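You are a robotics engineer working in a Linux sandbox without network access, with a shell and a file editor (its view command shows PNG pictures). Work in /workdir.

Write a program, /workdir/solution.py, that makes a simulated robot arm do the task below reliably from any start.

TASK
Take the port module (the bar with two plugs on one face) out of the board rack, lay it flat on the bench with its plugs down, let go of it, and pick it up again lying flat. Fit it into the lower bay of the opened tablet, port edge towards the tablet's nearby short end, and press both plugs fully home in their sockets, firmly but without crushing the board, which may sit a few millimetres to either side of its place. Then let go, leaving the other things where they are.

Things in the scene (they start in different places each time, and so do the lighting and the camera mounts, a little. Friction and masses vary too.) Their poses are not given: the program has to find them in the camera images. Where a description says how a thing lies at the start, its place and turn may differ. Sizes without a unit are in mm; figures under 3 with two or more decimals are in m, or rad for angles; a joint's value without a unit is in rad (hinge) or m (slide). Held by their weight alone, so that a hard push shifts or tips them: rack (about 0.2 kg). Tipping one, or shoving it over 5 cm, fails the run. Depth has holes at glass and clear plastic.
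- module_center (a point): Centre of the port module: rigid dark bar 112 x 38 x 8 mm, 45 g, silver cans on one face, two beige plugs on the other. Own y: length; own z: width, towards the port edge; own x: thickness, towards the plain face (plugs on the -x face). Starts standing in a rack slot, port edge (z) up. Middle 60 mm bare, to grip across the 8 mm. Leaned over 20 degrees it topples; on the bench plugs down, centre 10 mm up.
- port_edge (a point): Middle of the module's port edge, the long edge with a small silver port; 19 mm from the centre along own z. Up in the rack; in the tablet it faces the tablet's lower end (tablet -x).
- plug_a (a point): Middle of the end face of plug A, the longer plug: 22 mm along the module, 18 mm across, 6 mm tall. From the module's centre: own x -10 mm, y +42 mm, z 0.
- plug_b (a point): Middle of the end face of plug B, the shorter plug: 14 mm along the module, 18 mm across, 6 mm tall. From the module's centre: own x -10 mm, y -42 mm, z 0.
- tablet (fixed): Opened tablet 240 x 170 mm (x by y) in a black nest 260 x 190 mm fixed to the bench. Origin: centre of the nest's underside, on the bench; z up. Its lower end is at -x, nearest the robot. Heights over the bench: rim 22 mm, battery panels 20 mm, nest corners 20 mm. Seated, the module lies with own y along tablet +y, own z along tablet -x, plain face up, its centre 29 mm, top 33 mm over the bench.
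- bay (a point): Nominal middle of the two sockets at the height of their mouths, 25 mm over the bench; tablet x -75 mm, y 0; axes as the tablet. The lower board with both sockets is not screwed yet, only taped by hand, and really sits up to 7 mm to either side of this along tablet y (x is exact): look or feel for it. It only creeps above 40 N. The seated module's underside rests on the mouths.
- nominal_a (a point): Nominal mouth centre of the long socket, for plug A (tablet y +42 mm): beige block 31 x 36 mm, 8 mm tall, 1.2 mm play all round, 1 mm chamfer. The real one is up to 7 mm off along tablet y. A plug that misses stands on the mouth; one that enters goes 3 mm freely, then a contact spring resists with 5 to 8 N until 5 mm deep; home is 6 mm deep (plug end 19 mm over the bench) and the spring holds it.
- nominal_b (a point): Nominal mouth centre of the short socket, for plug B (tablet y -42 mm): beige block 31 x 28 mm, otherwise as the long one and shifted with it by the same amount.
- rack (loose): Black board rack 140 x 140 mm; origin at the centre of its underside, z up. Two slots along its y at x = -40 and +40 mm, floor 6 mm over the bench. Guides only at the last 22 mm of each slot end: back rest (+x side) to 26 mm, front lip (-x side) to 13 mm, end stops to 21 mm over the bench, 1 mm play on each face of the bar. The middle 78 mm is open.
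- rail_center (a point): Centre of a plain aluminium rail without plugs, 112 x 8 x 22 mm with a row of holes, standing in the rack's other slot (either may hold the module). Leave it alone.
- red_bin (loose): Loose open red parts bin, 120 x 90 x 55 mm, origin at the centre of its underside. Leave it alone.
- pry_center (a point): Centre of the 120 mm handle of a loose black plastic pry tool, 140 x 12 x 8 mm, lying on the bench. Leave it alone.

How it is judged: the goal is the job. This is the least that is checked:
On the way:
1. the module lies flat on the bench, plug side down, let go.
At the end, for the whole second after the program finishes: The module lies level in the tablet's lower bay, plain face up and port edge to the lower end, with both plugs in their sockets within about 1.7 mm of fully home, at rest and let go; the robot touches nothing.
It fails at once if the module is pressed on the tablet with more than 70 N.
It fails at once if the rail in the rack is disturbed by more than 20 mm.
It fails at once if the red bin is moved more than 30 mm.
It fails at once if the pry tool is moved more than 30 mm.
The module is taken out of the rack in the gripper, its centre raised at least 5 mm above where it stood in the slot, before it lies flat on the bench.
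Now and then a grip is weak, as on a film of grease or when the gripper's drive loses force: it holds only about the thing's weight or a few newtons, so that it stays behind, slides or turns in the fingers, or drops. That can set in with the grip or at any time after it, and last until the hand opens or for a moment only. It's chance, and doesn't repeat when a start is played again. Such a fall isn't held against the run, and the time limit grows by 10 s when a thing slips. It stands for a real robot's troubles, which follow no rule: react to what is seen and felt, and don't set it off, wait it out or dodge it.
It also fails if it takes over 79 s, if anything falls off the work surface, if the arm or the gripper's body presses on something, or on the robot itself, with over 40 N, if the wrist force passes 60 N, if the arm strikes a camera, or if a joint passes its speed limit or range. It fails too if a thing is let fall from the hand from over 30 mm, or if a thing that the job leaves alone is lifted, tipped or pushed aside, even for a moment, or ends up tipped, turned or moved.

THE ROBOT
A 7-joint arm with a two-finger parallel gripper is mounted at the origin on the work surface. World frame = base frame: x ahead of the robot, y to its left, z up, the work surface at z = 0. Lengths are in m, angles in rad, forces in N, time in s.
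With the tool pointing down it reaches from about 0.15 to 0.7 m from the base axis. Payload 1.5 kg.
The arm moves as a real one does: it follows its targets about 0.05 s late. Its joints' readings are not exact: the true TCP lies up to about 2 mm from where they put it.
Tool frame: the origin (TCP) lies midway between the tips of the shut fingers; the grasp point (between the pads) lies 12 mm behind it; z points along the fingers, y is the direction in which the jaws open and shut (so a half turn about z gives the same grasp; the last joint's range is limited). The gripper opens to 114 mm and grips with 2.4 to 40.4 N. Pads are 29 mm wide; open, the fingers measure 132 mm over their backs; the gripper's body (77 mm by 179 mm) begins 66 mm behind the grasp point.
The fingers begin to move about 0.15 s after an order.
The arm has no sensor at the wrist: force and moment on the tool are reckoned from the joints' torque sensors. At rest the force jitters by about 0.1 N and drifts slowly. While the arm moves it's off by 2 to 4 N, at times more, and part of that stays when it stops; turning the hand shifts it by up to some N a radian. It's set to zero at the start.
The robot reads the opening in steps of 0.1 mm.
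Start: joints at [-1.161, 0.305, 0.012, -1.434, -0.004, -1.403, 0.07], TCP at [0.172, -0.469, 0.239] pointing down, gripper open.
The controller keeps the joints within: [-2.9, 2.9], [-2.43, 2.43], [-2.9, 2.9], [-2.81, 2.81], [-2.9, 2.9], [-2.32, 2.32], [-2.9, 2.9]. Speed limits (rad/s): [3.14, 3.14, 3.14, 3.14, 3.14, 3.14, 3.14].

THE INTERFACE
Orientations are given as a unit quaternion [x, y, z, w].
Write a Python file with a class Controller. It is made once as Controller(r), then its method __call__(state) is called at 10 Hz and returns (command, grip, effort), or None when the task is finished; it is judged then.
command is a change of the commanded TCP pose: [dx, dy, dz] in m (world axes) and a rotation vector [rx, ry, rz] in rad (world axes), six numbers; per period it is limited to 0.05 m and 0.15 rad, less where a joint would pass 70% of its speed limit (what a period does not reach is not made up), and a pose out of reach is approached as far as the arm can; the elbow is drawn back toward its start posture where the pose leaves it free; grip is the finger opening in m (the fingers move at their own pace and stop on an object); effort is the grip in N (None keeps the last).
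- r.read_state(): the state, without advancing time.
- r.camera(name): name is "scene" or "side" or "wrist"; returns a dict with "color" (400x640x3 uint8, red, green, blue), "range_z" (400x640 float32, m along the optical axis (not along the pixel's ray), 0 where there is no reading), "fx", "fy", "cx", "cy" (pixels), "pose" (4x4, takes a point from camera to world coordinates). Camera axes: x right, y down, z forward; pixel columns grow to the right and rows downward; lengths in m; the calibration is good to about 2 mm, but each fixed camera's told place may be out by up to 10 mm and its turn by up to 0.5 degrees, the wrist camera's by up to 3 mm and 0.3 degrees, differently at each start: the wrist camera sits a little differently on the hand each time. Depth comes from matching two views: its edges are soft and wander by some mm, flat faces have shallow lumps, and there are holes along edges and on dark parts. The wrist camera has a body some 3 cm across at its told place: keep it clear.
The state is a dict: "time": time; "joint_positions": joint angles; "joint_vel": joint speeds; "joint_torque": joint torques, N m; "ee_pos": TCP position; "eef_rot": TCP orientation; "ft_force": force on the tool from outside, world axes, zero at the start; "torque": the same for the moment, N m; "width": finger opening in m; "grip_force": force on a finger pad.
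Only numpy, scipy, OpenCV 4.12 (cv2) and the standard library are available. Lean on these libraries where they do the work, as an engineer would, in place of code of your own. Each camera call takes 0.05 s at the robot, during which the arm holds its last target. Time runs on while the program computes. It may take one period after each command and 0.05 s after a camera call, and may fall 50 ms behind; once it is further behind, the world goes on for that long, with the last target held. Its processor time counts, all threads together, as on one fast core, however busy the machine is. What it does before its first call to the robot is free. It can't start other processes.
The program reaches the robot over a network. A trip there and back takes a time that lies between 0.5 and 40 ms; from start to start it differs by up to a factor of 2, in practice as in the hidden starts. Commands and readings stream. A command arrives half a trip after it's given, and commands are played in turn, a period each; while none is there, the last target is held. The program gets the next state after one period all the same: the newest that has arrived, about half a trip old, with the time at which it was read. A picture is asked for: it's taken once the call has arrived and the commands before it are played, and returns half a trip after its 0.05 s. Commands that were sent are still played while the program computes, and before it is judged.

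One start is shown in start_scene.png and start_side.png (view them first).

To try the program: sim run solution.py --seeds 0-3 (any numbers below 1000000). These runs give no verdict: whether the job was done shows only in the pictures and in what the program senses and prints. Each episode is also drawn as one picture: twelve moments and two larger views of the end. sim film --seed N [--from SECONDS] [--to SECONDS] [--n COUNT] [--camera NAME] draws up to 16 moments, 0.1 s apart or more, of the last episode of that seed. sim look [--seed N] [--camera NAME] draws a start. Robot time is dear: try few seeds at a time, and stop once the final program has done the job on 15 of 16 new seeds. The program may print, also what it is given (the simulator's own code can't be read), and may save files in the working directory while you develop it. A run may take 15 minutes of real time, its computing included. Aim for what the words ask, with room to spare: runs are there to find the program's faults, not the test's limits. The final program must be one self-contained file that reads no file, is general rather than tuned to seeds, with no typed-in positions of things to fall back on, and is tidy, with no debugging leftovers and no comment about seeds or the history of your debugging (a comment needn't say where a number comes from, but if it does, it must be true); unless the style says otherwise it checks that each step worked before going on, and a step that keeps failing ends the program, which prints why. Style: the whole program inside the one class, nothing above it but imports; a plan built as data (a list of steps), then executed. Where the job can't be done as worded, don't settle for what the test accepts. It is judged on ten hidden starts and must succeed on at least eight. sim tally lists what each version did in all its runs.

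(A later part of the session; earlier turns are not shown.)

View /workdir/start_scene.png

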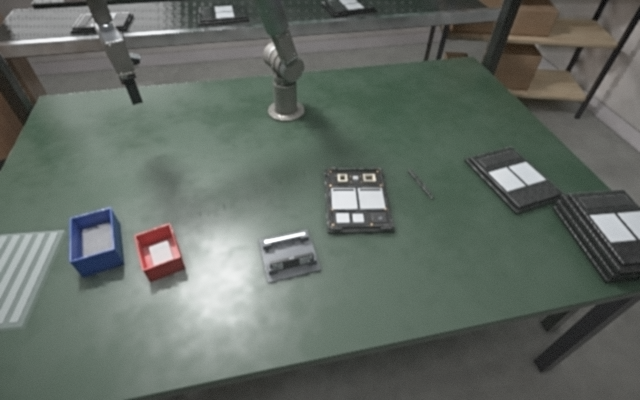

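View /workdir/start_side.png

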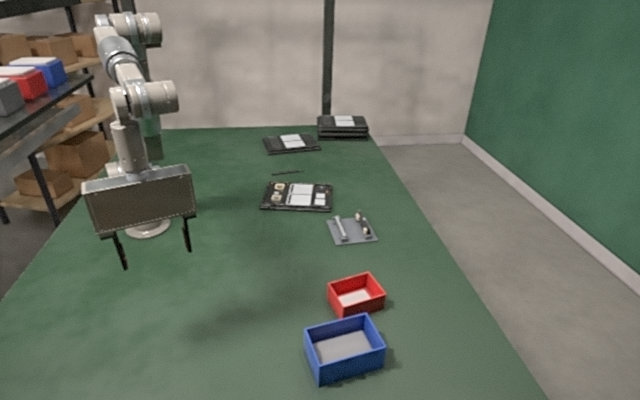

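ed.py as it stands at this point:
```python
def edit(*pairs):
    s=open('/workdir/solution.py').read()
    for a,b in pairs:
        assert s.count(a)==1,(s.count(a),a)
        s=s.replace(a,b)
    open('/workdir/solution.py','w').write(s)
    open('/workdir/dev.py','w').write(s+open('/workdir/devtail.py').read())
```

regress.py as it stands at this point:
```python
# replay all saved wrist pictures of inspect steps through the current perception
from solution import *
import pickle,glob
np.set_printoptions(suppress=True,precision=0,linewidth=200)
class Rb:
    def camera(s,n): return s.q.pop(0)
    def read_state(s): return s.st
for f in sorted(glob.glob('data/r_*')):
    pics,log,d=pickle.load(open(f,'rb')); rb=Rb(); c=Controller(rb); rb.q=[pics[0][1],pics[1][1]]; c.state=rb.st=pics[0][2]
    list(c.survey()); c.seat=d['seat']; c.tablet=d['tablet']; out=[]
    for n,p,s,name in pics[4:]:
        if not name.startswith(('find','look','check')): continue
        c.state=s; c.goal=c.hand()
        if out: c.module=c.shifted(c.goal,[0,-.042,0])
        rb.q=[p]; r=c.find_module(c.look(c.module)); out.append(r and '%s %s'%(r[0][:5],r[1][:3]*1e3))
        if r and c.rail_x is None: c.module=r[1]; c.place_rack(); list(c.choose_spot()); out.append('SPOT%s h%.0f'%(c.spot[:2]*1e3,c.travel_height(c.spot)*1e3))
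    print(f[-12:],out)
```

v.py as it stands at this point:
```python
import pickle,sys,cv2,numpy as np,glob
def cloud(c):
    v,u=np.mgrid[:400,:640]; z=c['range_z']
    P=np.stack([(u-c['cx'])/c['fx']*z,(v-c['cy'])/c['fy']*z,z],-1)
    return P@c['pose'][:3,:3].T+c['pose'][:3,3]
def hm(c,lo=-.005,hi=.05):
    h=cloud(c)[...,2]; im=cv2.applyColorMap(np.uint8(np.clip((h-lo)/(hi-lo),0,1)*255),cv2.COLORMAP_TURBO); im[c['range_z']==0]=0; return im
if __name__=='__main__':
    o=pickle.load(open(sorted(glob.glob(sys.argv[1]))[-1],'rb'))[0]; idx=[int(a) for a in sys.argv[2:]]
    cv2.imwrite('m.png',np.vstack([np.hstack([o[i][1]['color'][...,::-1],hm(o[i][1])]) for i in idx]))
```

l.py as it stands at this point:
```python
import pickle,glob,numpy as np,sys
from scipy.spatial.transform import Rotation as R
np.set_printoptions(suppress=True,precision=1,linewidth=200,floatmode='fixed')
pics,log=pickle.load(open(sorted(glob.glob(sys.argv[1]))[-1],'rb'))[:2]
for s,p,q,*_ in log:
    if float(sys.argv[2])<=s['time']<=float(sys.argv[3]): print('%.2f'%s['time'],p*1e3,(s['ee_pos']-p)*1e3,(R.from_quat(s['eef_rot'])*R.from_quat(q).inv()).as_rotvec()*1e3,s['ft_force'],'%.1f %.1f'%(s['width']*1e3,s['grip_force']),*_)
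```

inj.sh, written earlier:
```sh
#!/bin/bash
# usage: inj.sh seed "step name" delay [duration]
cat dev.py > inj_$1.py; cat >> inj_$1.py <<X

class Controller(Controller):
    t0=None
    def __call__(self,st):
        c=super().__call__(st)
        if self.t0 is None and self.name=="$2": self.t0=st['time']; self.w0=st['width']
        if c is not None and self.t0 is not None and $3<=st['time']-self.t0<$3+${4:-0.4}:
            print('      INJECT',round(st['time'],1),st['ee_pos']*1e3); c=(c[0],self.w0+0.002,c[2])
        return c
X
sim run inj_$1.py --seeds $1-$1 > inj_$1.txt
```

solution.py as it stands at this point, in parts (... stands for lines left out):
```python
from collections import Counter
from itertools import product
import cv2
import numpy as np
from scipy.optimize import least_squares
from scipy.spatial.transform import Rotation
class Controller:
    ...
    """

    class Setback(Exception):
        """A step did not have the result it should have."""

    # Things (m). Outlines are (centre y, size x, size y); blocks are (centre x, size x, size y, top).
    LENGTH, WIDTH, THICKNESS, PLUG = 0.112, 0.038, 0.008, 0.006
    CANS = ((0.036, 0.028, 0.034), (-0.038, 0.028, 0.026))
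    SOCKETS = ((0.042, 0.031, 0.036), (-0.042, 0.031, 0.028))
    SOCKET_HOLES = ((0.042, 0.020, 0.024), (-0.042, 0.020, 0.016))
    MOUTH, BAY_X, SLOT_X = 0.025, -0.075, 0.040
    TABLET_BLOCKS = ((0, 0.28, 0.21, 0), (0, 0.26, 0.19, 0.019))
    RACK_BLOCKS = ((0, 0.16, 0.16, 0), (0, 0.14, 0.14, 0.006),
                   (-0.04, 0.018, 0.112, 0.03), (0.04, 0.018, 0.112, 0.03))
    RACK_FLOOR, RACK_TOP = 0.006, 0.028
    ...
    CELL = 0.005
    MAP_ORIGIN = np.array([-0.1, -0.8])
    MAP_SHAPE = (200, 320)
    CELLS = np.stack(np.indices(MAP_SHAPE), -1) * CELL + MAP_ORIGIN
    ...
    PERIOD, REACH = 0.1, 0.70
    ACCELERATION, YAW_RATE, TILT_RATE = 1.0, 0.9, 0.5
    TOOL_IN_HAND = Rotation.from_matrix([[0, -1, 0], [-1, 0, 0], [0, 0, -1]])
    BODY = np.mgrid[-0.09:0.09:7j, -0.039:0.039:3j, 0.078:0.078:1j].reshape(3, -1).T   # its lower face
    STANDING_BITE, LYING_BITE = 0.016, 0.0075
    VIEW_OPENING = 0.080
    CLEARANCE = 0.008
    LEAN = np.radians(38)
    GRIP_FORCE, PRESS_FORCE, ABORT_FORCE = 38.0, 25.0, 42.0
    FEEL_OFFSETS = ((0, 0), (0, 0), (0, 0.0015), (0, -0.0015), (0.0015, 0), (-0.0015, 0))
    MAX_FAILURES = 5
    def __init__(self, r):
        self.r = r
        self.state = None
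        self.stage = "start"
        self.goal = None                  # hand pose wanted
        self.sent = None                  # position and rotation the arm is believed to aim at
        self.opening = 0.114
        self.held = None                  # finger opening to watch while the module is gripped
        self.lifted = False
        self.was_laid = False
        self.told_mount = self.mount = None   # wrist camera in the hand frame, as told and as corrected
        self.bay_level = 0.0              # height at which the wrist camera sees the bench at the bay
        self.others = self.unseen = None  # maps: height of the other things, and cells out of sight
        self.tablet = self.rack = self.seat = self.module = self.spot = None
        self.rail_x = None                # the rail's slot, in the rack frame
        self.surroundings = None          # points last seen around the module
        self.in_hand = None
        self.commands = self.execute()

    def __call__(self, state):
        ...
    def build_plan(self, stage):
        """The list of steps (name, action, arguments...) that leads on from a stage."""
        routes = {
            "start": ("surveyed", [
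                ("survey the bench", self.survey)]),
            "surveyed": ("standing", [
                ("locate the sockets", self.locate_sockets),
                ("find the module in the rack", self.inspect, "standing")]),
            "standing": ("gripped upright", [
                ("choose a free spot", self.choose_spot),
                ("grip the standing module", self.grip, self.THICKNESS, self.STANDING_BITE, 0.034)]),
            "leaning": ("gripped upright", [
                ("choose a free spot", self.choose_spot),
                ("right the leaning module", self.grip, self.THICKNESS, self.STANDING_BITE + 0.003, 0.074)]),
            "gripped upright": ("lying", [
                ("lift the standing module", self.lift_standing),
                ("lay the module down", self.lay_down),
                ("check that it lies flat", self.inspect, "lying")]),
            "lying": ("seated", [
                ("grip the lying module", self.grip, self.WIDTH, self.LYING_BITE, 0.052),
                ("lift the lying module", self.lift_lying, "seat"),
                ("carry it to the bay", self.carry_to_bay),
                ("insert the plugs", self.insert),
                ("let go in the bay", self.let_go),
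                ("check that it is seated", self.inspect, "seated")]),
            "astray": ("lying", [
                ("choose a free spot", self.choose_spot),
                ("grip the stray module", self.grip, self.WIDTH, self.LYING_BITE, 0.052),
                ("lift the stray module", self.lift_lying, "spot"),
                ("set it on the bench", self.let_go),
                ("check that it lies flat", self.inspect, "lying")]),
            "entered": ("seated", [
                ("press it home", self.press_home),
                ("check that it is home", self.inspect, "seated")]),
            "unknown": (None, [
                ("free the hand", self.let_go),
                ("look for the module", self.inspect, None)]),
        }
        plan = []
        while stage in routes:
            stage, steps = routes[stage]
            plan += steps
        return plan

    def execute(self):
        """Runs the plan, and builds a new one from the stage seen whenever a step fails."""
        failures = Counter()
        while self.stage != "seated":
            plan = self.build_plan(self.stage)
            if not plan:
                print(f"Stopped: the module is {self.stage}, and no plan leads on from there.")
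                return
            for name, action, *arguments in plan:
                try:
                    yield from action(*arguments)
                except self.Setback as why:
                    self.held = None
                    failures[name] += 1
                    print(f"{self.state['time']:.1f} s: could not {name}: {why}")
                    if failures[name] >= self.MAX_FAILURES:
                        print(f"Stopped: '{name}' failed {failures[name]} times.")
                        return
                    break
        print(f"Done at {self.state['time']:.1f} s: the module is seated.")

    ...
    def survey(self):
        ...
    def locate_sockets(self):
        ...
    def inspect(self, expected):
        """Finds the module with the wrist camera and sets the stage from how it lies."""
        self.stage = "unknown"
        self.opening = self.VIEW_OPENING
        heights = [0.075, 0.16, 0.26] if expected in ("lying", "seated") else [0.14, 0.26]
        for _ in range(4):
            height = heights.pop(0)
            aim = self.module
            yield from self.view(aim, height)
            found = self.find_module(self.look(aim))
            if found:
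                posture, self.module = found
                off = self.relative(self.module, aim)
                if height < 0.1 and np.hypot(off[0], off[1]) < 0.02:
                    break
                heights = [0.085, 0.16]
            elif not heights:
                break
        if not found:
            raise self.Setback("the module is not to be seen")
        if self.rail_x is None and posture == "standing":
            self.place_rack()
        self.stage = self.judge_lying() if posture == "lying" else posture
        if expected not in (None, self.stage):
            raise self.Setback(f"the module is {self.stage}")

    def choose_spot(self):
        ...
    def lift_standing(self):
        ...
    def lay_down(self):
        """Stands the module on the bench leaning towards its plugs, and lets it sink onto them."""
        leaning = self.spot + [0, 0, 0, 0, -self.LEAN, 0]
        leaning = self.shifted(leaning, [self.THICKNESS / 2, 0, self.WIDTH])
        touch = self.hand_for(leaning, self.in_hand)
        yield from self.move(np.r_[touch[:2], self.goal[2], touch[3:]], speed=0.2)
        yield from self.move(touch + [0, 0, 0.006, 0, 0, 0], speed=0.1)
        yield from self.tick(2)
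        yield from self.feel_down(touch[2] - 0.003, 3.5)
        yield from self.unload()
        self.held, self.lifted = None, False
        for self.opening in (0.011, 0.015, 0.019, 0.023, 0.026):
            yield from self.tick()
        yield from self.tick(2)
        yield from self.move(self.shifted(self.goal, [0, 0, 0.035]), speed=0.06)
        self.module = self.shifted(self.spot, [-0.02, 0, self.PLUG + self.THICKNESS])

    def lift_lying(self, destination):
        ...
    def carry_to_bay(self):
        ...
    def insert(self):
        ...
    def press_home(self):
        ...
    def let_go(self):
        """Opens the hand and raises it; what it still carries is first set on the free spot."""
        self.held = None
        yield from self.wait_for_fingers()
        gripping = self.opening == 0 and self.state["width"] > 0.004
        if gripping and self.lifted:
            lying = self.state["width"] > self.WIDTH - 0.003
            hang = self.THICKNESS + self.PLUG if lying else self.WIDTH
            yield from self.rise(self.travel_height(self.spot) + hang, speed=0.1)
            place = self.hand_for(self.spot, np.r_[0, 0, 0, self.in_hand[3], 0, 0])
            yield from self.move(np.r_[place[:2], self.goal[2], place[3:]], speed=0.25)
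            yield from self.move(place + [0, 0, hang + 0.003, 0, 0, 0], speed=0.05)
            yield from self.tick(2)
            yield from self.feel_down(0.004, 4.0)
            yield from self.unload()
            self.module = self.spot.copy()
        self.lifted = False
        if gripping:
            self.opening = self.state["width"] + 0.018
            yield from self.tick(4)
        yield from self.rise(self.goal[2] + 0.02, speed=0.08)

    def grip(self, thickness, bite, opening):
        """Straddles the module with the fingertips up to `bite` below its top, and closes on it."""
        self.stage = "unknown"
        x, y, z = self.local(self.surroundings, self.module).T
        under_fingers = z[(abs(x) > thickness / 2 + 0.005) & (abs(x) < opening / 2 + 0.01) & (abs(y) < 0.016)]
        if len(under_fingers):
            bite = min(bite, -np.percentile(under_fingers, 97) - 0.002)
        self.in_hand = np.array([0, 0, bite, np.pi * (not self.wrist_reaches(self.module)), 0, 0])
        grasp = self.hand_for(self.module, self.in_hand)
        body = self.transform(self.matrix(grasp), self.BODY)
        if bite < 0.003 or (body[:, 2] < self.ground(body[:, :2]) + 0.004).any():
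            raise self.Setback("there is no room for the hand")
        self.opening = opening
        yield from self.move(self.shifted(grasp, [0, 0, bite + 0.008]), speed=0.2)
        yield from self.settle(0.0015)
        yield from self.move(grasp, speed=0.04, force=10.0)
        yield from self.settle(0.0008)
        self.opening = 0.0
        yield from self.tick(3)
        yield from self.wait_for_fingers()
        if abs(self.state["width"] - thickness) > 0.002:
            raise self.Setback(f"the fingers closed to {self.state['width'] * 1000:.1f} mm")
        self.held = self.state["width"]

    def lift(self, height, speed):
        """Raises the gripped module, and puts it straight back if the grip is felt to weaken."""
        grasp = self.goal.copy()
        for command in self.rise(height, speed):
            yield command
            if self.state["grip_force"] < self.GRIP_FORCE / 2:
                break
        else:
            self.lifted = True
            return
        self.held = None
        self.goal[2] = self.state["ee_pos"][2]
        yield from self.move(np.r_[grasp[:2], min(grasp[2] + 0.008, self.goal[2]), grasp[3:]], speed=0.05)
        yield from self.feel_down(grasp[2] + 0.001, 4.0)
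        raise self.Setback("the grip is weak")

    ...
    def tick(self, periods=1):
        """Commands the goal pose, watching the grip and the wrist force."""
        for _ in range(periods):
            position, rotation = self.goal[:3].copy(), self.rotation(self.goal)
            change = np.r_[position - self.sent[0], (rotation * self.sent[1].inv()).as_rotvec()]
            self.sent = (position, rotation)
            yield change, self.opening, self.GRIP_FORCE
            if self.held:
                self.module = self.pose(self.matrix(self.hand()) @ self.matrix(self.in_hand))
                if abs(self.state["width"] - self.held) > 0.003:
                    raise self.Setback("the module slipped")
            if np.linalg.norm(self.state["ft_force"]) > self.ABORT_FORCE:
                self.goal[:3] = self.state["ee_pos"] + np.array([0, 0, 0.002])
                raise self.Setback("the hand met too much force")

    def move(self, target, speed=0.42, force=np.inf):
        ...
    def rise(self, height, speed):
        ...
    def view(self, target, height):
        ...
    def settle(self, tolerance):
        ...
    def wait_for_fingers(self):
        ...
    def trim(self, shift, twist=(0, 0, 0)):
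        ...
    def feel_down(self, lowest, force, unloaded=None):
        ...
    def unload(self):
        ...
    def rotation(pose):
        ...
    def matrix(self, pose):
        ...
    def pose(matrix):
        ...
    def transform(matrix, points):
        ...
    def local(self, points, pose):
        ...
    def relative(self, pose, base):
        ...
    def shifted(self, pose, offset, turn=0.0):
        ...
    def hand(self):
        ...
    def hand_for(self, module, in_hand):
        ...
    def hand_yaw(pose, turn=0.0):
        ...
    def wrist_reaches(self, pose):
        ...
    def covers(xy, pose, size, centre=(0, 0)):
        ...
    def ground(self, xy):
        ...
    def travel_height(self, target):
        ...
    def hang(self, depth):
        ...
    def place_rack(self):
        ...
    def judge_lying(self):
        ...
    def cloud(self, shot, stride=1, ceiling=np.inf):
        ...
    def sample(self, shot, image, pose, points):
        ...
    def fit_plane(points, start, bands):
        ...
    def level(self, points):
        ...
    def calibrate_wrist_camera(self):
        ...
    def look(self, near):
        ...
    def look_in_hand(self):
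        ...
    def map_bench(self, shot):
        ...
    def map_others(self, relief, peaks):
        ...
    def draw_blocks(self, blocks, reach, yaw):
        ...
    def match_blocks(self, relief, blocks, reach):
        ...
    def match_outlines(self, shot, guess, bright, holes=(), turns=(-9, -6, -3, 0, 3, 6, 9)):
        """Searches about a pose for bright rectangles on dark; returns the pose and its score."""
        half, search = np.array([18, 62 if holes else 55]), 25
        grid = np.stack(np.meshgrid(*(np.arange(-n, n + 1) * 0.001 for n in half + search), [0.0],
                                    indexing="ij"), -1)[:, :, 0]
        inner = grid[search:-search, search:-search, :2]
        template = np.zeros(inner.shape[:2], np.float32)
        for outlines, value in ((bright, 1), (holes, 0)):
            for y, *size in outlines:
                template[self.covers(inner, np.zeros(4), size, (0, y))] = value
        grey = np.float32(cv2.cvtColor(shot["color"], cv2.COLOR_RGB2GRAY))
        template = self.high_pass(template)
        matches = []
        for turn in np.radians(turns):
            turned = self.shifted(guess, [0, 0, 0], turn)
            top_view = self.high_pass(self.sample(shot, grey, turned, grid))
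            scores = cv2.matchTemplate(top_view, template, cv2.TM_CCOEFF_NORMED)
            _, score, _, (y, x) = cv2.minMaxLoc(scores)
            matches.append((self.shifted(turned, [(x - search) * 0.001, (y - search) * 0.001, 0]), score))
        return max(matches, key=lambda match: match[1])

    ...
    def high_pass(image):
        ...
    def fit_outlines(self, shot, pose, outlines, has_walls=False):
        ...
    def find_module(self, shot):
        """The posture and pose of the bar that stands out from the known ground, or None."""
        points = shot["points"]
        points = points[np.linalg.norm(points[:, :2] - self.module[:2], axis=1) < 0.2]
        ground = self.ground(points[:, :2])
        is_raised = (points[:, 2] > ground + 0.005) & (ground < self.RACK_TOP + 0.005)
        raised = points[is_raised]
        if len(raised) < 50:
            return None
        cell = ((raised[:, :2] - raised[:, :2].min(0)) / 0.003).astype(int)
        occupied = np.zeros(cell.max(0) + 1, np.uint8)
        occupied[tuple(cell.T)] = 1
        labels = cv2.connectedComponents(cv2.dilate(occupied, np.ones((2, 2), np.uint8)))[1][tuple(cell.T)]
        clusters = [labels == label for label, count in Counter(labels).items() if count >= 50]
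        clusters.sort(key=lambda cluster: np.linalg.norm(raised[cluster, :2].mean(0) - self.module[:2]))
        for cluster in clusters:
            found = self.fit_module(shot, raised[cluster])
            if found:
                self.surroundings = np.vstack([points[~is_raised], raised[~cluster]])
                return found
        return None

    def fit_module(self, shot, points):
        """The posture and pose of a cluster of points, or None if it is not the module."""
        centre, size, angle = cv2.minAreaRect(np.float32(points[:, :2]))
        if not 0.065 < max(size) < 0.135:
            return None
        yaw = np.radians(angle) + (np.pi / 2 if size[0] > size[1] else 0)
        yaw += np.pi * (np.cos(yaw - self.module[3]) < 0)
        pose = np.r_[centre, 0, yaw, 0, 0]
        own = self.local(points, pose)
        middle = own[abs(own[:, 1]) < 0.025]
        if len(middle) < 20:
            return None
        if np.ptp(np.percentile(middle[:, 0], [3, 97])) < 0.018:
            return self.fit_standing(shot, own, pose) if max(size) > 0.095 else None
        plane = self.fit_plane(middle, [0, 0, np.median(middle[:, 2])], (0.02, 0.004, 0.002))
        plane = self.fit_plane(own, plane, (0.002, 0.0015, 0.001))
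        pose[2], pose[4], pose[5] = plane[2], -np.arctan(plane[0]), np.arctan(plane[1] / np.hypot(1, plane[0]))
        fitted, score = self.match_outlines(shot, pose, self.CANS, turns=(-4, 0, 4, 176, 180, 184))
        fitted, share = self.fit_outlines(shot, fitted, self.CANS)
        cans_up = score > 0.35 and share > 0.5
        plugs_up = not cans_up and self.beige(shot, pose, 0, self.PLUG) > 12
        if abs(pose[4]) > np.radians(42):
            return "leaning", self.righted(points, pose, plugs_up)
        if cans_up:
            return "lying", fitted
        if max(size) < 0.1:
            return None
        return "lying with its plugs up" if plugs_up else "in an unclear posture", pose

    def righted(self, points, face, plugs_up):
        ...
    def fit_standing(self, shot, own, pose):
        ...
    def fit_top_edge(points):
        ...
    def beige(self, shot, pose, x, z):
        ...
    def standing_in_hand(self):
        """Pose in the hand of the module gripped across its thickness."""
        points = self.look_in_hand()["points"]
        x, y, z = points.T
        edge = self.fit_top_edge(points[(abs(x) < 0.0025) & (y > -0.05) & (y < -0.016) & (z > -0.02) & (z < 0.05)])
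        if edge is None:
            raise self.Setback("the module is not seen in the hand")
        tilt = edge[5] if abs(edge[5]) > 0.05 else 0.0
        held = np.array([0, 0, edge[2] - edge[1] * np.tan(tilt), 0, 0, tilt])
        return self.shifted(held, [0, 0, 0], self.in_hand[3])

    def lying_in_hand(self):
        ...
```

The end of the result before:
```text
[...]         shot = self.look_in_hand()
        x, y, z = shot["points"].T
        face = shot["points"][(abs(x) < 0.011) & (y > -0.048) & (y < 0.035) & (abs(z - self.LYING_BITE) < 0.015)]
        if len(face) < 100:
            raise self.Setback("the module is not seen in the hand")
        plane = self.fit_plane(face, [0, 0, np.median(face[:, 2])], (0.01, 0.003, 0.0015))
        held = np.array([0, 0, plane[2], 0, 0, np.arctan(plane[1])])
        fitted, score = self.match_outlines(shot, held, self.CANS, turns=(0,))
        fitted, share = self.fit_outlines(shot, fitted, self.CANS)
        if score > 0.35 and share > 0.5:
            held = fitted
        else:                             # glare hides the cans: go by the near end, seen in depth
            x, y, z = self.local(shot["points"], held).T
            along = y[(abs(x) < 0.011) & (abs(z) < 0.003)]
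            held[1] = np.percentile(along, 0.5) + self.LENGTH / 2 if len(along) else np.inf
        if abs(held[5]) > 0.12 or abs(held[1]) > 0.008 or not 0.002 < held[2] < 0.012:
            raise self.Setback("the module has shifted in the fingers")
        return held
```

```bash
cd /workdir; python3 - <<'E'
from ed import edit
edit(('''        yield from self.move(np.r_[touch[:2], self.goal[2], touch[3:]], speed=0.2)
''','''        yield from self.move(np.r_[touch[:2], self.goal[2], touch[3:]], speed=0.2)
        self.in_hand = self.standing_in_hand()
        touch = self.hand_for(leaning, self.in_hand)
'''),
('''        for self.opening in (0.011, 0.015, 0.019, 0.023, 0.026):
''','''        for opening in np.linspace(0.011, 0.026, 5):
            self.opening = opening
'''),
('''        self.held = None
        self.goal[2] = self.state["ee_pos"][2]
''','''        self.goal[2] = self.state["ee_pos"][2]
'''),
('''                    raise self.Setback("the module slipped")''','''                    self.goal[2] = max(self.goal[2], self.state["ee_pos"][2])
                    raise self.Setback("the module slipped")'''),
('''        half, search = np.array([18, 62 if holes else 55]), 25
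''','''        half = np.rint(np.max([(sx / 2, abs(y) + sy / 2) for y, sx, sy in bright], axis=0) * 1000) + 2
        search = 25                       # mm, as is the grid
'''),
('''    CANS = ((0.036, 0.028, 0.034), (-0.038, 0.028, 0.026))
''','''    CANS = ((0.036, 0.028, 0.034), (-0.038, 0.028, 0.026))      # measured in wrist pictures
'''),
('''        tilt = edge[5] if abs(edge[5]) > 0.05 else 0.0
''','''        tilt = edge[5] if abs(edge[5]) > 0.05 else 0.0      # the short stretch seen is a noisy gauge
'''))
E
python3 regress.py | grep -c None
./inj.sh 16 "carry it to the bay" 0.75;  ./inj.sh 17 "carry it to the bay" 1.05; ./inj.sh 18 "lay the module down" 0.9; cat inj_16.txt inj_17.txt inj_18.txt | grep -v "  fit"
```

```text
1
seed 16: ran (49.77 s, 0.42 s of it while the program computed)
  peaks (forces smoothed over 0.04 s; joint_speed as a share of its limit): {'wrist_N': 3.82, 'joint_speed': 0.49}
  printed:
      0.0 survey the bench
      0.6 locate the sockets
      6.0 find the module in the rack
          found ('standing', array([ 621.5, -160.6,   44.1,  -18.1,    0. ,   -3.3])) level 2.3 rel seat [ 240.  -338.2   11.1   50.8    0.    -3.3]
          found ('standing', array([ 621.1, -161.4,   44. ,  -20.2,    0. ,   -1.9])) level 2.3 rel seat [ 239.7 -339.    11.    48.7    0.    -1.9]
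      9.2 choose a free spot
      9.4 grip the standing module
      12.6 lift the standing module
          inhand [ 0.   0.  16.4  0.   0.   0. ] spot [ 515.  -120.     0.   523.6    0.     0. ]
      13.7 lay the module down
          inhand [ 0.   0.  16.6  0.   0.   0. ] spot [ 515.  -120.     0.   523.6    0.     0. ]
          felt: above lowest 3.6 [ 0.7 -0.7  1.8] [ 0.1 -0.   3.4]
      19.6 check that it lies flat
          found ('lying', array([ 497.8, -128.9,   14.2,  525.3,    1. ,    0.2])) level 2.1 rel seat [ 114.3 -315.1  -18.8  594.2    1.     0.2]
      21.9 grip the lying module
      24.4 lift the lying module
          WEAK 24.6 1.857141349464655
          felt: above lowest -1.3 [-1.7 -0.4 -1.3] [ 0.4 -0.7  0.4]
    24.7 s: could not lift the lying module: the grip is weak
      24.7 free the hand
      25.6 look for the module
          found ('lying', array([ 495.4, -128.7,   14.1,  521.9,   -1.1,    1.6])) level 2.1 rel seat [ 112.  -315.1  -18.9  590.8   -1.1    1.6]
          found ('lying', array([ 495.7, -129. ,   14.1,  525. ,   -1. ,    0.7])) level 2.1 rel seat [ 112.4 -315.4  -18.9  593.9   -1.     0.7]
      27.8 grip the lying module
      30.3 lift the lying module
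      30.9 carry it to the bay
          WEAK 31.0 29.05376672744751
          INJECT 31.7 [462.4  -2.6  39.1]
          INJECT 31.8 [454.3  25.9  39.1]
          INJECT 31.9 [445.9  54.7  39.2]
          INJECT 32.0 [437.5  83.5  39.3]
    32.4 s: could not carry it to the bay: the module slipped
      32.4 free the hand
      33.3 look for the module
          found None level 2.2 rel seat None
          found None level 2.2 rel seat None
    35.7 s: could not look for the module: the module is not to be seen
      35.7 free the hand
      36.2 look for the module
          found None level 2.2 rel seat None
          found None level 2.1 rel seat None
    38.8 s: could not look for the module: the module is not to be seen
      38.8 free the hand
      39.4 look for the module
          found None level 2.2 rel seat None
          found None level 2.1 rel seat None
    42.0 s: could not look for the module: the module is not to be seen
      42.0 free the hand
      42.6 look for the module
          found None level 2.2 rel seat None
          found None level 2.1 rel seat None
    45.1 s: could not look for the module: the module is not to be seen
      45.1 free the hand
      45.7 look for the module
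          found None level 2.2 rel seat None
          found None level 2.1 rel seat None
    48.3 s: could not look for the module: the module is not to be seen
    Stopped: 'look for the module' failed 5 times.
    data/r_1799219103409.pkl
seed 16 drawn, picture: /workdir/pics/film_35_16.png
1 run
seed 17: ran (57.22 s, 0.38 s of it while the program computed)
  peaks (forces smoothed over 0.04 s; joint_speed as a share of its limit): {'wrist_N': 3.15, 'joint_speed': 0.43}
  printed:
      0.0 survey the bench
      0.6 locate the sockets
      5.9 find the module in the rack
          found ('standing', array([ 585.5, -275.8,   44.2,   84.2,    0. ,   -2.4])) level 2.3 rel seat [  46.6 -398.8   11.2  146.3    0.    -2.4]
          found ('standing', array([ 585.3, -276.4,   44.2,   84.4,    0. ,   -3.7])) level 2.4 rel seat [  46.4 -399.4   11.2  146.4    0.    -3.7]
      9.6 choose a free spot
      9.8 grip the standing module
      12.9 lift the standing module
          WEAK 13.2 1.8303345143795013
          felt: above lowest -0.9 [-0.2 -0.5 -0.9] [ 0.6 -0.4  0.2]
    13.2 s: could not lift the standing module: the grip is weak
      13.2 free the hand
      14.2 look for the module
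          found ('standing', array([ 584.5, -276.2,   44.2,   81. ,   -0. ,   -3.3])) level 2.3 rel seat [  45.6 -399.3   11.2  143.     0.    -3.3]
          found ('standing', array([ 584.5, -275.6,   44.1,   82.3,    0. ,   -0.9])) level 2.4 rel seat [  45.6 -398.7   11.1  144.3    0.    -0.9]
      16.3 choose a free spot
      16.5 grip the standing module
      19.3 lift the standing module
          WEAK 19.4 26.634618043899536
          inhand [ 0.   0.  16.4  0.   0.   0. ] spot [ 495.  -235.     0.   261.8    0.     0. ]
      20.4 lay the module down
          inhand [ 0.   0.  16.7  0.   0.   0. ] spot [ 495.  -235.     0.   261.8    0.     0. ]
          felt: above lowest 3.4 [ 1.1 -0.4  1.6] [1.2 1.3 6.5]
      26.3 check that it lies flat
          found ('lying', array([ 476.5, -240.3,   14.2,  261.1,    0.7,    0.3])) level 2.2 rel seat [ -64.4 -370.1  -18.8  323.2    0.7    0.3]
      28.6 grip the lying module
      31.4 lift the lying module
          WEAK 31.6 12.998606264591217
          felt: above lowest -0.1 [ 0.8 -0.8  0.2] [0.5 0.1 0.5]
    31.9 s: could not lift the lying module: the grip is weak
      31.9 free the hand
      32.9 look for the module
          found ('lying', array([ 475.4, -240.2,   14.2,  259.4,    2.1,    0.5])) level 2.1 rel seat [ -65.5 -370.1  -18.8  321.5    2.1    0.5]
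          found ('lying', array([ 475.6, -240.4,   14.2,  259.8,    0.7,    1.6])) level 2.2 rel seat [ -65.3 -370.3  -18.8  321.9    0.7    1.6]
      35.0 grip the lying module
      37.5 lift the lying module
      38.1 carry it to the bay
          INJECT 39.2 [524.3 -34.1  40.9]
          INJECT 39.3 [531.3  -5.2  41.2]
          WEAK 39.4 0.0
          INJECT 39.4 [537.6  22.8  41.4]
          INJECT 39.5 [543.8  47.1  41.7]
    39.9 s: could not carry it to the bay: the module slipped
      39.9 free the hand
      40.8 look for the module
          found None level 2.3 rel seat None
          found None level 2.1 rel seat None
    43.2 s: could not look for the module: the module is not to be seen
      43.2 free the hand
      43.8 look for the module
          found None level 2.3 rel seat None
          found None level 2.1 rel seat None
    46.4 s: could not look for the module: the module is not to be seen
      46.4 free the hand
      46.9 look for the module
          found None level 2.3 rel seat None
          found None level 2.1 rel seat None
    49.5 s: could not look for the module: the module is not to be seen
      49.5 free the hand
      50.1 look for the module
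          found None level 2.3 rel seat None
          found None level 2.1 rel seat None
    52.7 s: could not look for the module: the module is not to be seen
      52.7 free the hand
      53.2 look for the module
          found None level 2.3 rel seat None
          found None level 2.1 rel seat None
    55.8 s: could not look for the module: the module is not to be seen
    Stopped: 'look for the module' failed 5 times.
    data/r_1799219159188.pkl
seed 17 drawn, picture: /workdir/pics/film_36_17.png
1 run
seed 18: ran (45.67 s, 0.17 s of it while the program computed)
  peaks (forces smoothed over 0.04 s; joint_speed as a share of its limit): {'wrist_N': 30.81, 'joint_speed': 0.5}
  printed:
      0.0 survey the bench
      0.4 locate the sockets
      5.9 find the module in the rack
          found ('standing', array([ 601.5, -229.8,   43.9,  299.9,    0. ,   -0.9])) level 3.1 rel seat [ 213.7 -478.1   10.9  486.8    0.    -0.9]
          found ('standing', array([ 601.5, -231. ,   44.1,  299.6,    0. ,   -1.1])) level 3.0 rel seat [ 213.9 -479.3   11.1  486.5    0.    -1.1]
      10.1 choose a free spot
      10.3 grip the standing module
      13.2 lift the standing module
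          inhand [ 0.   0.  16.4  0.   0.   0. ] spot [ 520.  -225.     0.   261.8    0.     0. ]
      14.3 lay the module down
          INJECT 15.2 [ 567.3 -229.2   59.2]
          INJECT 15.3 [ 560.6 -229.    59.2]
          WEAK 15.4 0.0
          INJECT 15.4 [ 553.6 -228.9   59.2]
          INJECT 15.6 [ 546.4 -229.8   59.3]
    15.9 s: could not lay the module down: the module slipped
      15.9 free the hand
      16.6 look for the module
          found ('standing', array([ 554. , -230.7,   37.7,  294.2,    0. ,   -2.3])) level 3.0 rel seat [ 167.2 -487.7    4.7  481.1    0.    -2.3]
          found ('standing', array([ 554.6, -230.3,   37.9,  290. ,    0. ,   -5.3])) level 3.0 rel seat [ 167.7 -487.3    4.9  476.9    0.    -5.3]
      19.7 choose a free spot
      19.9 grip the standing module
      22.6 lift the standing module
          inhand [ 0.   0.  16.1  0.   0.   0. ] spot [ 520.  -225.     0.   261.8    0.     0. ]
      23.8 lay the module down
          inhand [ 0.   0.  16.4  0.   0.   0. ] spot [ 520.  -225.     0.   261.8    0.     0. ]
          felt: above lowest 3.0 [ 1.5 -0.2  2. ] [ 0.4 -0.5  4.5]
      29.7 check that it lies flat
          found ('lying', array([ 501.9, -229.9,   14.1,  263.9,   -0.1,    1.9])) level 3.0 rel seat [ 115.8 -496.6  -18.9  450.8   -0.1    1.9]
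      32.0 grip the lying module
      34.6 lift the lying module
      35.3 carry it to the bay
      38.1 insert the plugs
          felt: above lowest 1.6 [1.2 0.3 2.6] [ 0.5 -0.   9.6]
          felt: above lowest 1.9 [1.3 0.3 9.1] [-5.4 -2.3 26.5]
      42.4 let go in the bay
      43.3 check that it is seated
          found ('lying', array([ 481.4,  279.6,   33.1, -187.2,    1.5,    0.9])) level 3.2 rel seat [ 1.   0.1  0.1 -0.3  1.5  0.9]
    Done at 44.3 s: the module is seated.
    data/r_1799219198193.pkl
seed 18 drawn, picture: /workdir/pics/film_37_18.png
1 run
```

```bash
cd /workdir; python3 v.py data/r_1799219103409.pkl -2 -1; cp m.png m2.png; python3 v.py data/r_1799219159188.pkl -2 -1; python3 -c "
import cv2,numpy as np
cv2.imwrite('m.png',np.vstack([cv2.imread('m2.png'),cv2.imread('m.png')]))"; python3 l.py data/r_1799219103409.pkl 30.7 32.6;  python3 l.py data/r_1799219159188.pkl 19.2 20.2; python3 l.py data/r_1799219159188.pkl 31.3 32.2
```

View /workdir/m.png

```text
30.78 [ 495.8 -129.0   37.6] [-0.1 -0.6 -7.1] [-0.1  0.0 -1.2] [-0.7 -1.2 -2.2] 37.6 38.0 lift the lying module
30.88 [ 494.9 -125.8   37.6] [ 1.0 -3.8 -1.6] [-0.3 -0.6  4.7] [-0.5 -2.0  0.2] 37.6 38.0 carry it to the bay
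30.98 [ 492.3 -116.6   37.6] [  3.6 -12.9   0.5] [-0.4 -1.7 18.1] [ 0.3 -0.7 -0.2] 37.7 29.1 carry it to the bay
31.08 [ 488.3 -102.4   37.6] [  8.2 -23.9   1.5] [-2.6 -5.3 35.1] [ 0.5 -1.4 -1.0] 37.7 25.3 carry it to the bay
31.18 [483.1 -83.8  37.6] [  9.9 -31.0   1.2] [-1.3 -3.7 50.8] [-1.2 -1.5 -0.9] 37.7 25.3 carry it to the bay
31.28 [476.9 -61.7  37.6] [ 12.0 -37.4   1.3] [-1.2 -3.8 64.6] [-0.8 -1.5 -0.8] 37.7 25.3 carry it to the bay
31.38 [469.9 -36.9  37.6] [ 13.6 -42.3   1.3] [-0.9 -3.8 75.8] [-1.7 -1.5 -0.8] 37.7 25.3 carry it to the bay
31.48 [462.4 -10.0  37.6] [ 14.8 -45.9   1.4] [-0.6 -3.8 83.8] [-0.9 -2.3 -1.2] 37.7 25.3 carry it to the bay
31.58 [454.5  18.0  37.6] [ 15.5 -48.1   1.4] [-0.3 -3.8 88.5] [-0.1 -0.6 -0.4] 37.7 25.3 carry it to the bay
31.68 [446.6  46.4  37.6] [ 15.8 -49.0   1.5] [ 0.1 -3.5 90.3] [-1.2 -1.9 -0.4] 37.7 25.3 carry it to the bay
31.78 [438.7  74.4  37.6] [ 15.5 -48.5   1.6] [ 0.4 -2.7 88.8] [ 1.3 -1.2 -0.2] 37.7 25.3 carry it to the bay
31.88 [431.2 101.2  37.6] [ 14.7 -46.5   1.6] [ 0.5 -1.5 83.8] [-0.5 -0.1 -0.8] 38.5 0.0 carry it to the bay
31.98 [424.2 126.1  37.6] [ 13.3 -42.6   1.8] [ 0.3 -0.4 79.7] [ 0.1 -1.3  0.1] 39.5 0.0 carry it to the bay
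32.08 [418.0 148.2  37.6] [ 11.7 -37.7   1.8] [ 0.4  0.0 73.5] [-2.6 -0.6 -0.3] 39.6 0.1 carry it to the bay
32.18 [412.8 166.8  37.6] [  9.9 -32.1   1.8] [ 1.0 -0.7 63.9] [-0.8 -0.7  1.1] 39.7 0.0 carry it to the bay
32.28 [408.8 181.0  37.6] [  7.3 -25.2   1.9] [ 2.2 -2.5 51.1] [-1.4 -1.0 -1.0] 38.9 0.0 carry it to the bay
32.38 [408.8 181.0  40.3] [ 1.0 -8.4  0.0] [ 1.9 -0.4 19.2] [-1.8 -0.5  0.7] 30.1 0.0 free the hand
32.48 [408.8 181.0  40.3] [-2.5  3.1  0.7] [ 4.1 -0.1  2.9] [-2.6  2.9  0.4] 19.1 0.0 free the hand
32.58 [408.8 181.0  40.3] [ 0.1 -0.0  1.5] [ 1.9 -2.9 -2.5] [-1.5 -1.6 -0.6] 7.9 0.0 free the hand
19.21 [ 584.5 -275.6   28.1] [ 0.7 -0.6  0.0] [-1.2 -2.5 -8.9] [1.5 1.7 1.5] 7.9 37.9 grip the standing module
19.31 [ 584.5 -275.6   29.1] [ 0.7 -0.6 -1.0] [-1.0 -2.6 -4.7] [0.5 1.9 1.3] 7.9 37.9 lift the standing module
19.41 [ 584.5 -275.6   31.9] [ 0.8 -0.6 -3.8] [-1.2 -2.8 -4.7] [0.9 1.5 1.2] 7.9 26.6 lift the standing module
19.51 [ 584.5 -275.6   35.9] [-0.0 -0.4 -7.7] [-0.4 -0.1 -3.9] [1.4 1.7 1.8] 7.9 25.4 lift the standing module
19.61 [ 584.5 -275.6   40.6] [ -1.8   0.4 -12.3] [ 2.3  5.7 -3.4] [1.2 0.7 0.3] 7.9 25.4 lift the standing module
19.71 [ 584.5 -275.6   45.6] [ -3.1   0.3 -13.8] [ 3.0  9.5 -3.7] [ 1.6  1.0 -0.3] 7.9 25.4 lift the standing module
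19.81 [ 584.5 -275.6   50.3] [ -2.2  -0.7 -11.8] [ 1.0  6.3 -3.5] [ 0.6  0.7 -2.0] 7.9 25.4 lift the standing module
19.91 [ 584.5 -275.6   54.3] [-1.6 -1.4 -9.1] [-0.7  3.6 -3.5] [2.4 0.3 0.1] 7.9 25.4 lift the standing module
20.01 [ 584.5 -275.6   57.0] [-1.2 -1.7 -6.2] [-1.4  1.9 -3.2] [-0.4 -0.4  0.0] 7.9 25.4 lift the standing module
20.11 [ 584.5 -275.6   58.0] [-0.8 -1.5 -3.1] [-1.3  0.7 -2.7] [-0.2  0.5  0.1] 7.9 25.4 lift the standing module
31.35 [ 476.5 -240.3    6.7] [-0.2 -0.5 -1.2] [ 0.5  1.6 -0.6] [ 0.6 -0.1  0.3] 37.7 38.0 grip the lying module
31.45 [ 476.5 -240.3    9.0] [-0.3 -0.5 -3.3] [ 0.6  1.4 -0.7] [ 0.4 -0.1  0.6] 37.7 38.0 lift the lying module
31.55 [ 476.5 -240.3    6.5] [-0.1 -0.5  0.0] [ 0.1  0.3 -0.8] [ 1.5  0.0 -0.1] 37.8 13.9 lift the lying module
31.65 [ 476.5 -240.3    6.5] [-1.0 -0.3  1.6] [ 0.7  2.3 -0.6] [ 0.6  0.9 -0.3] 37.9 13.0 lift the lying module
31.75 [ 476.5 -240.3    5.7] [-0.9 -0.3  2.1] [ 0.7  1.8 -0.7] [ 0.2 -0.3 -0.3] 37.9 13.0 lift the lying module
31.85 [ 476.5 -240.3    4.9] [-0.1 -0.6  2.9] [-0.2 -0.4 -0.8] [-0.0 -0.5 -0.3] 37.9 13.0 lift the lying module
31.95 [ 476.5 -240.3    7.5] [ 0.8 -0.8  0.2] [-1.4 -3.1 -0.9] [0.5 0.1 0.5] 37.9 13.0 free the hand
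32.05 [ 476.5 -240.3    7.5] [ 1.2 -0.8 -0.0] [-1.8 -4.4 -0.8] [-0.0  0.4 -0.7] 37.9 13.0 free the hand
32.15 [ 476.5 -240.3    7.5] [ 0.5 -0.5 -0.0] [-0.9 -2.0 -0.8] [0.5 0.3 0.2] 37.9 13.0 free the hand
```

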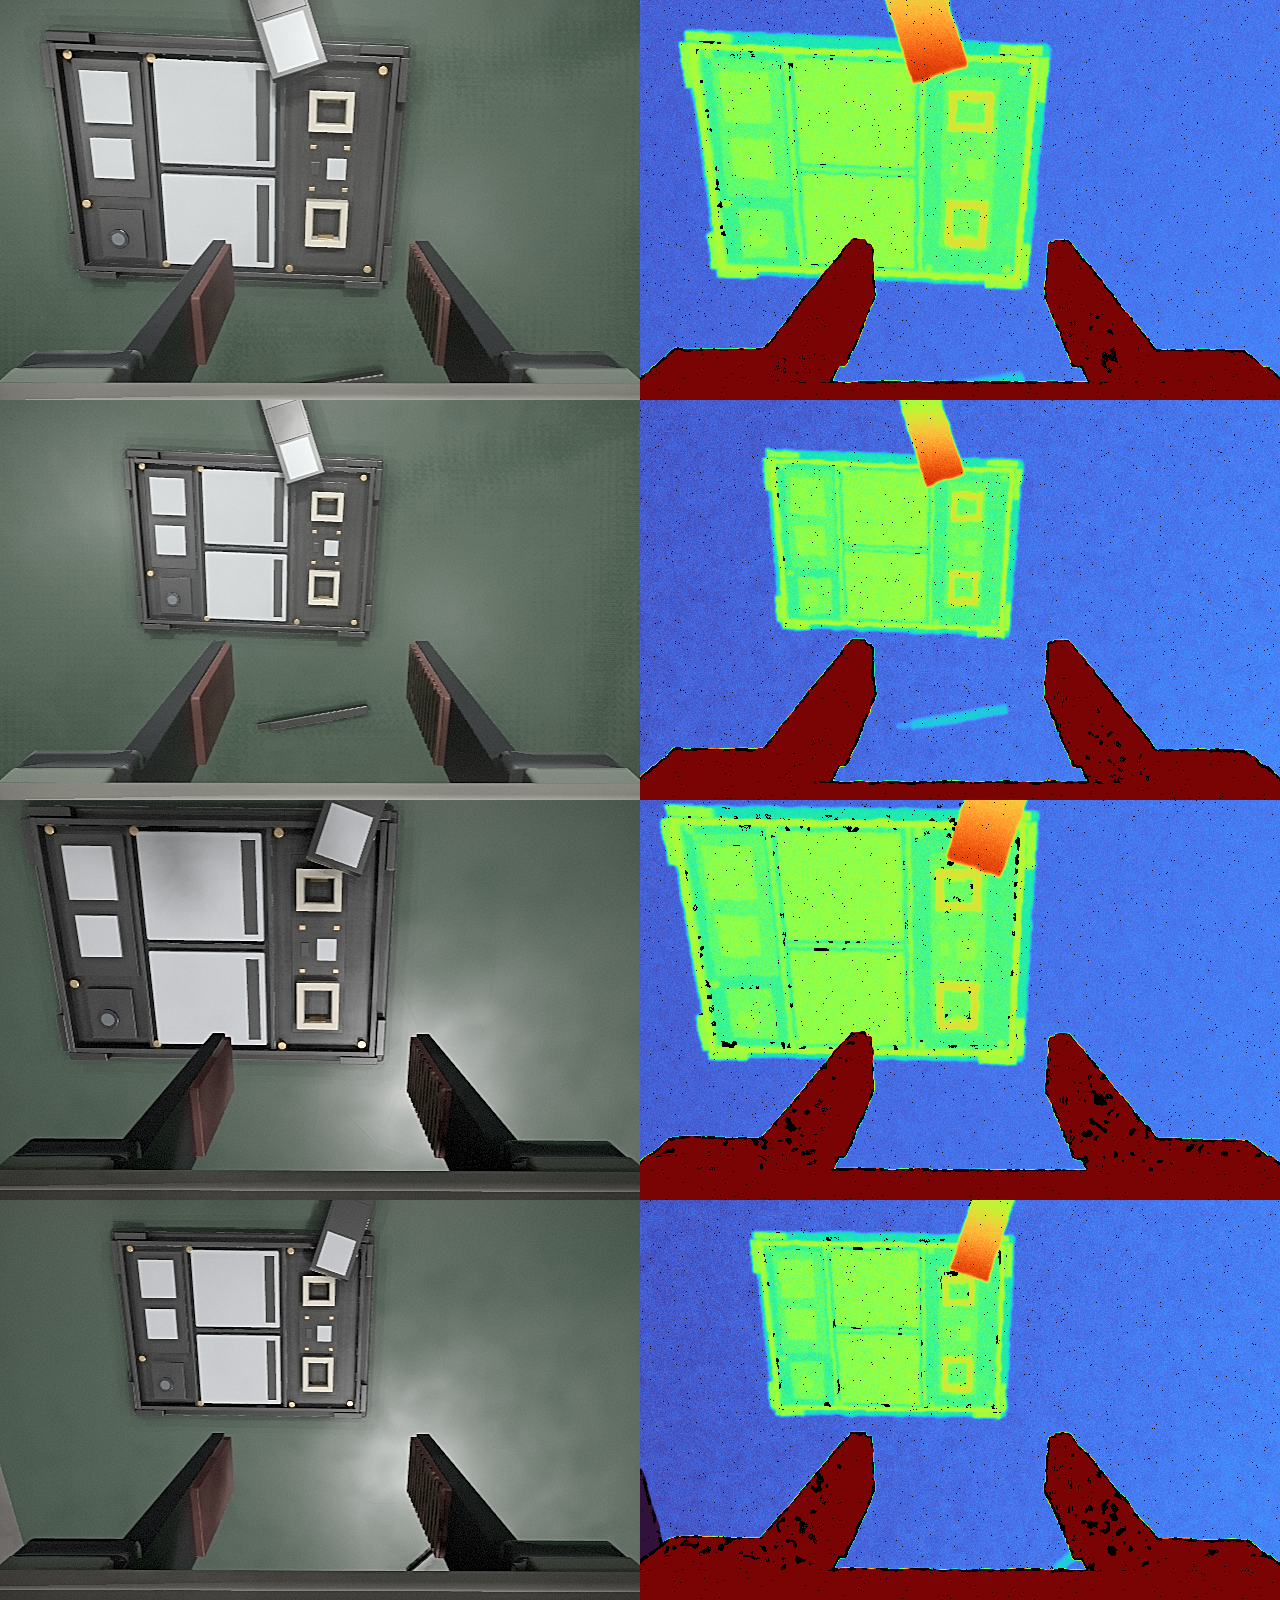

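```bash
cd /workdir; python3 - <<'E'
from ed import edit
edit(('''                self.module = self.pose(self.matrix(self.hand()) @ self.matrix(self.in_hand))
''','''                if self.state["grip_force"] > 1:
                    self.module = self.pose(self.matrix(self.hand()) @ self.matrix(self.in_hand))
'''),
('''        if not found:
            raise self.Setback("the module is not to be seen")
''','''        if not found or posture is None:
            if self.picked_at is not None:        # next time, look further back along its way
                self.module[:2] = (self.module[:2] + self.picked_at) / 2
            raise self.Setback("the module is not recognised")
'''),
('''        self.held = self.state["width"]
''','''        self.held, self.picked_at = self.state["width"], self.module[:2].copy()
'''),
('''        self.lifted = False
        self.was_laid''','''        self.picked_at = None
        self.lifted = False
        self.was_laid'''),
('''        """The posture and pose of the bar that stands out from the known ground, or None."""''',
'''        """The posture and pose of the bar that stands out from the known ground, or None.

        Something that stands out but is not recognised is given without a posture, for a closer look.
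        """'''),
('''                return found
        return None
''','''                return found
        for cluster in clusters:
            if cluster.sum() > 150 and np.median(raised[cluster, 2]) > 0.011:
                return None, np.r_[raised[cluster].mean(0), self.module[3], 0, 0]
        return None
'''),
('''        if max(size) < 0.1:
            return None
        return "lying with its plugs up" if plugs_up else "in an unclear posture", pose
''','''        if max(size) > 0.105 and 0.03 < min(size) < 0.046:
            return "lying with its plugs up" if plugs_up else "lying", pose
        return None
'''))
E
python3 regress.py | cut -c1-330 | tail -5
./inj.sh 16 "carry it to the bay" 0.75;  ./inj.sh 17 "carry it to the bay" 1.05;  cat inj_16.txt inj_17.txt | grep -v "  fit" | sed -n '/^seed/,/printed/p;/INJECT/,/^1 run/p'
```

```text
18464026.pkl ['stand [ 562. -190.   44.]', 'SPOT[480. -10.] h36', 'stand [ 563. -190.   44.]', 'lying [465. -24.  14.]', 'lying [522. 191.  39.]', 'lying [522. 192.  39.]', 'lying [518. 191.  39.]', 'lying [519. 191.  39.]', 'lying [522. 194.  33.]']
18642128.pkl ['stand [ 683. -108.   44.]', 'SPOT[490. -65.] h36', 'stand [ 684. -108.   44.]', 'leani [ 675. -101.   51.]', 'leani [ 674. -102.   51.]', 'lying [479. -79.  14.]', 'lying [526. 168.  33.]']
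18668599.pkl ['stand [ 575. -166.   44.]', 'SPOT[ 490. -205.] h36', 'stand [ 575. -165.   44.]', 'lying [ 509. -162.   14.]', 'lying [ 510. -163.   14.]', 'lying [445. 172.  33.]']
18722100.pkl ['stand [ 495. -303.   44.]', 'SPOT[ 405. -310.] h36', 'stand [ 495. -302.   44.]', 'stand [ 424. -298.   38.]', 'stand [ 424. -298.   38.]', 'stand [ 424. -299.   38.]', 'stand [ 424. -298.   38.]', 'stand [ 424. -297.   38.]', 'stand [ 423. -298.   38.]', 'stand [ 423. -299.   38.]', 'lying [ 381. -304.   14.]', '
18775472.pkl ['stand [643. -97.  44.]', 'SPOT[540. -75.] h36', 'stand [642. -97.  44.]', 'lying [517. -79.  14.]', 'lying [444. 204.  36.]', 'lying [446. 205.  33.]']
seed 16: ran (53.68 s, 0.33 s of it while the program computed)
  peaks (forces smoothed over 0.04 s; joint_speed as a share of its limit): {'wrist_N': 27.97, 'joint_speed': 0.55}
  printed:
          INJECT 37.6 [462.2  -2.8  39.1]
          INJECT 37.7 [454.1  25.8  39.1]
          WEAK 37.8 0.0
          INJECT 37.8 [445.7  54.6  39.2]
          INJECT 37.9 [437.4  83.5  39.4]
    38.3 s: could not carry it to the bay: the module slipped
      38.3 free the hand
      39.2 look for the module
          found ('lying', array([437.4,  74.7,  26.5, 284.9, -83.8, 253.3])) level 2.1 rel seat [  40.1 -116.2   -6.5  353.8  -83.8  253.3]
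          found ('lying', array([437.5,  74.2,  26.5, 284.6, -89.7, 253.4])) level 2.2 rel seat [  40.2 -116.7   -6.5  353.5  -89.7  253.4]
      41.6 grip the lying module
      44.7 lift the lying module
      45.4 carry it to the bay
      46.6 insert the plugs
          felt: above lowest 2.2 [1.  0.  2.4] [-4.1 -1.   9.7]
          felt: above lowest 2.2 [1.3 0.1 6.2] [-6.9 -2.4 25.9]
      50.5 let go in the bay
      51.4 check that it is seated
          found ('lying', array([406.4, 193.3,  33.2, -69.9,  -1.4,   0.5])) level 2.3 rel seat [ 1.   0.   0.2 -1.1 -1.4  0.5]
    Done at 52.3 s: the module is seated.
    data/r_1799219322150.pkl
seed 16 drawn, picture: /workdir/pics/film_38_16.png
seed 16 drawn, picture: /workdir/pics/film_38_16.png
1 run
1 run
seed 17: ran (49.38 s, 0.28 s of it while the program computed)
  peaks (forces smoothed over 0.04 s; joint_speed as a share of its limit): {'wrist_N': 25.17, 'joint_speed': 0.43}
  printed:
          INJECT 32.8 [524.8 -34.2  40.6]
          INJECT 32.9 [531.7  -5.6  41. ]
          INJECT 33.0 [537.9  22.4  41.1]
          INJECT 33.0 [543.9  47.3  41.3]
    33.5 s: could not carry it to the bay: the module slipped
      33.5 free the hand
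      34.4 look for the module
          found ('lying', array([ 527.4,   18. ,   25. , -441.7,   88.4,  217.2])) level 2.2 rel seat [ -29.7 -109.1   -8.  -379.5   88.4  217.2]
          found ('lying', array([ 527.1,   18.1,   25. , -442.2,   86.9,  219.2])) level 2.4 rel seat [ -29.9 -109.1   -8.  -380.    86.9  219.2]
      37.0 grip the lying module
      40.0 lift the lying module
      40.7 carry it to the bay
      41.9 insert the plugs
          felt: above lowest 3.0 [ 0.8 -0.1  2.4] [-0.  -0.1  8.3]
          felt: above lowest 2.2 [ 1.6 -0.1  8.6] [-4.8  0.1 24.4]
      46.2 let go in the bay
      47.1 check that it is seated
          found ('lying', array([564.8, 124.9,  33.2, -61.7,  -1.5,   1.2])) level 2.5 rel seat [ 1.1 -0.1  0.2  0.5 -1.5  1.2]
    Done at 48.0 s: the module is seated.
    data/r_1799219366911.pkl
seed 17 drawn, picture: /workdir/pics/film_39_17.png
seed 17 drawn, picture: /workdir/pics/film_39_17.png
1 run
1 run
Traceback (most recent call last):
  File "/workdir/regress.py", line 15, in <module>
    rb.q=[p]; r=c.find_module(c.look(c.module)); out.append(r and '%s %s'%(r[0][:5],r[1][:3]*1e3))
                                                                           ~~~~^^^^
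TypeError: 'NoneType' object is not subscriptable
```

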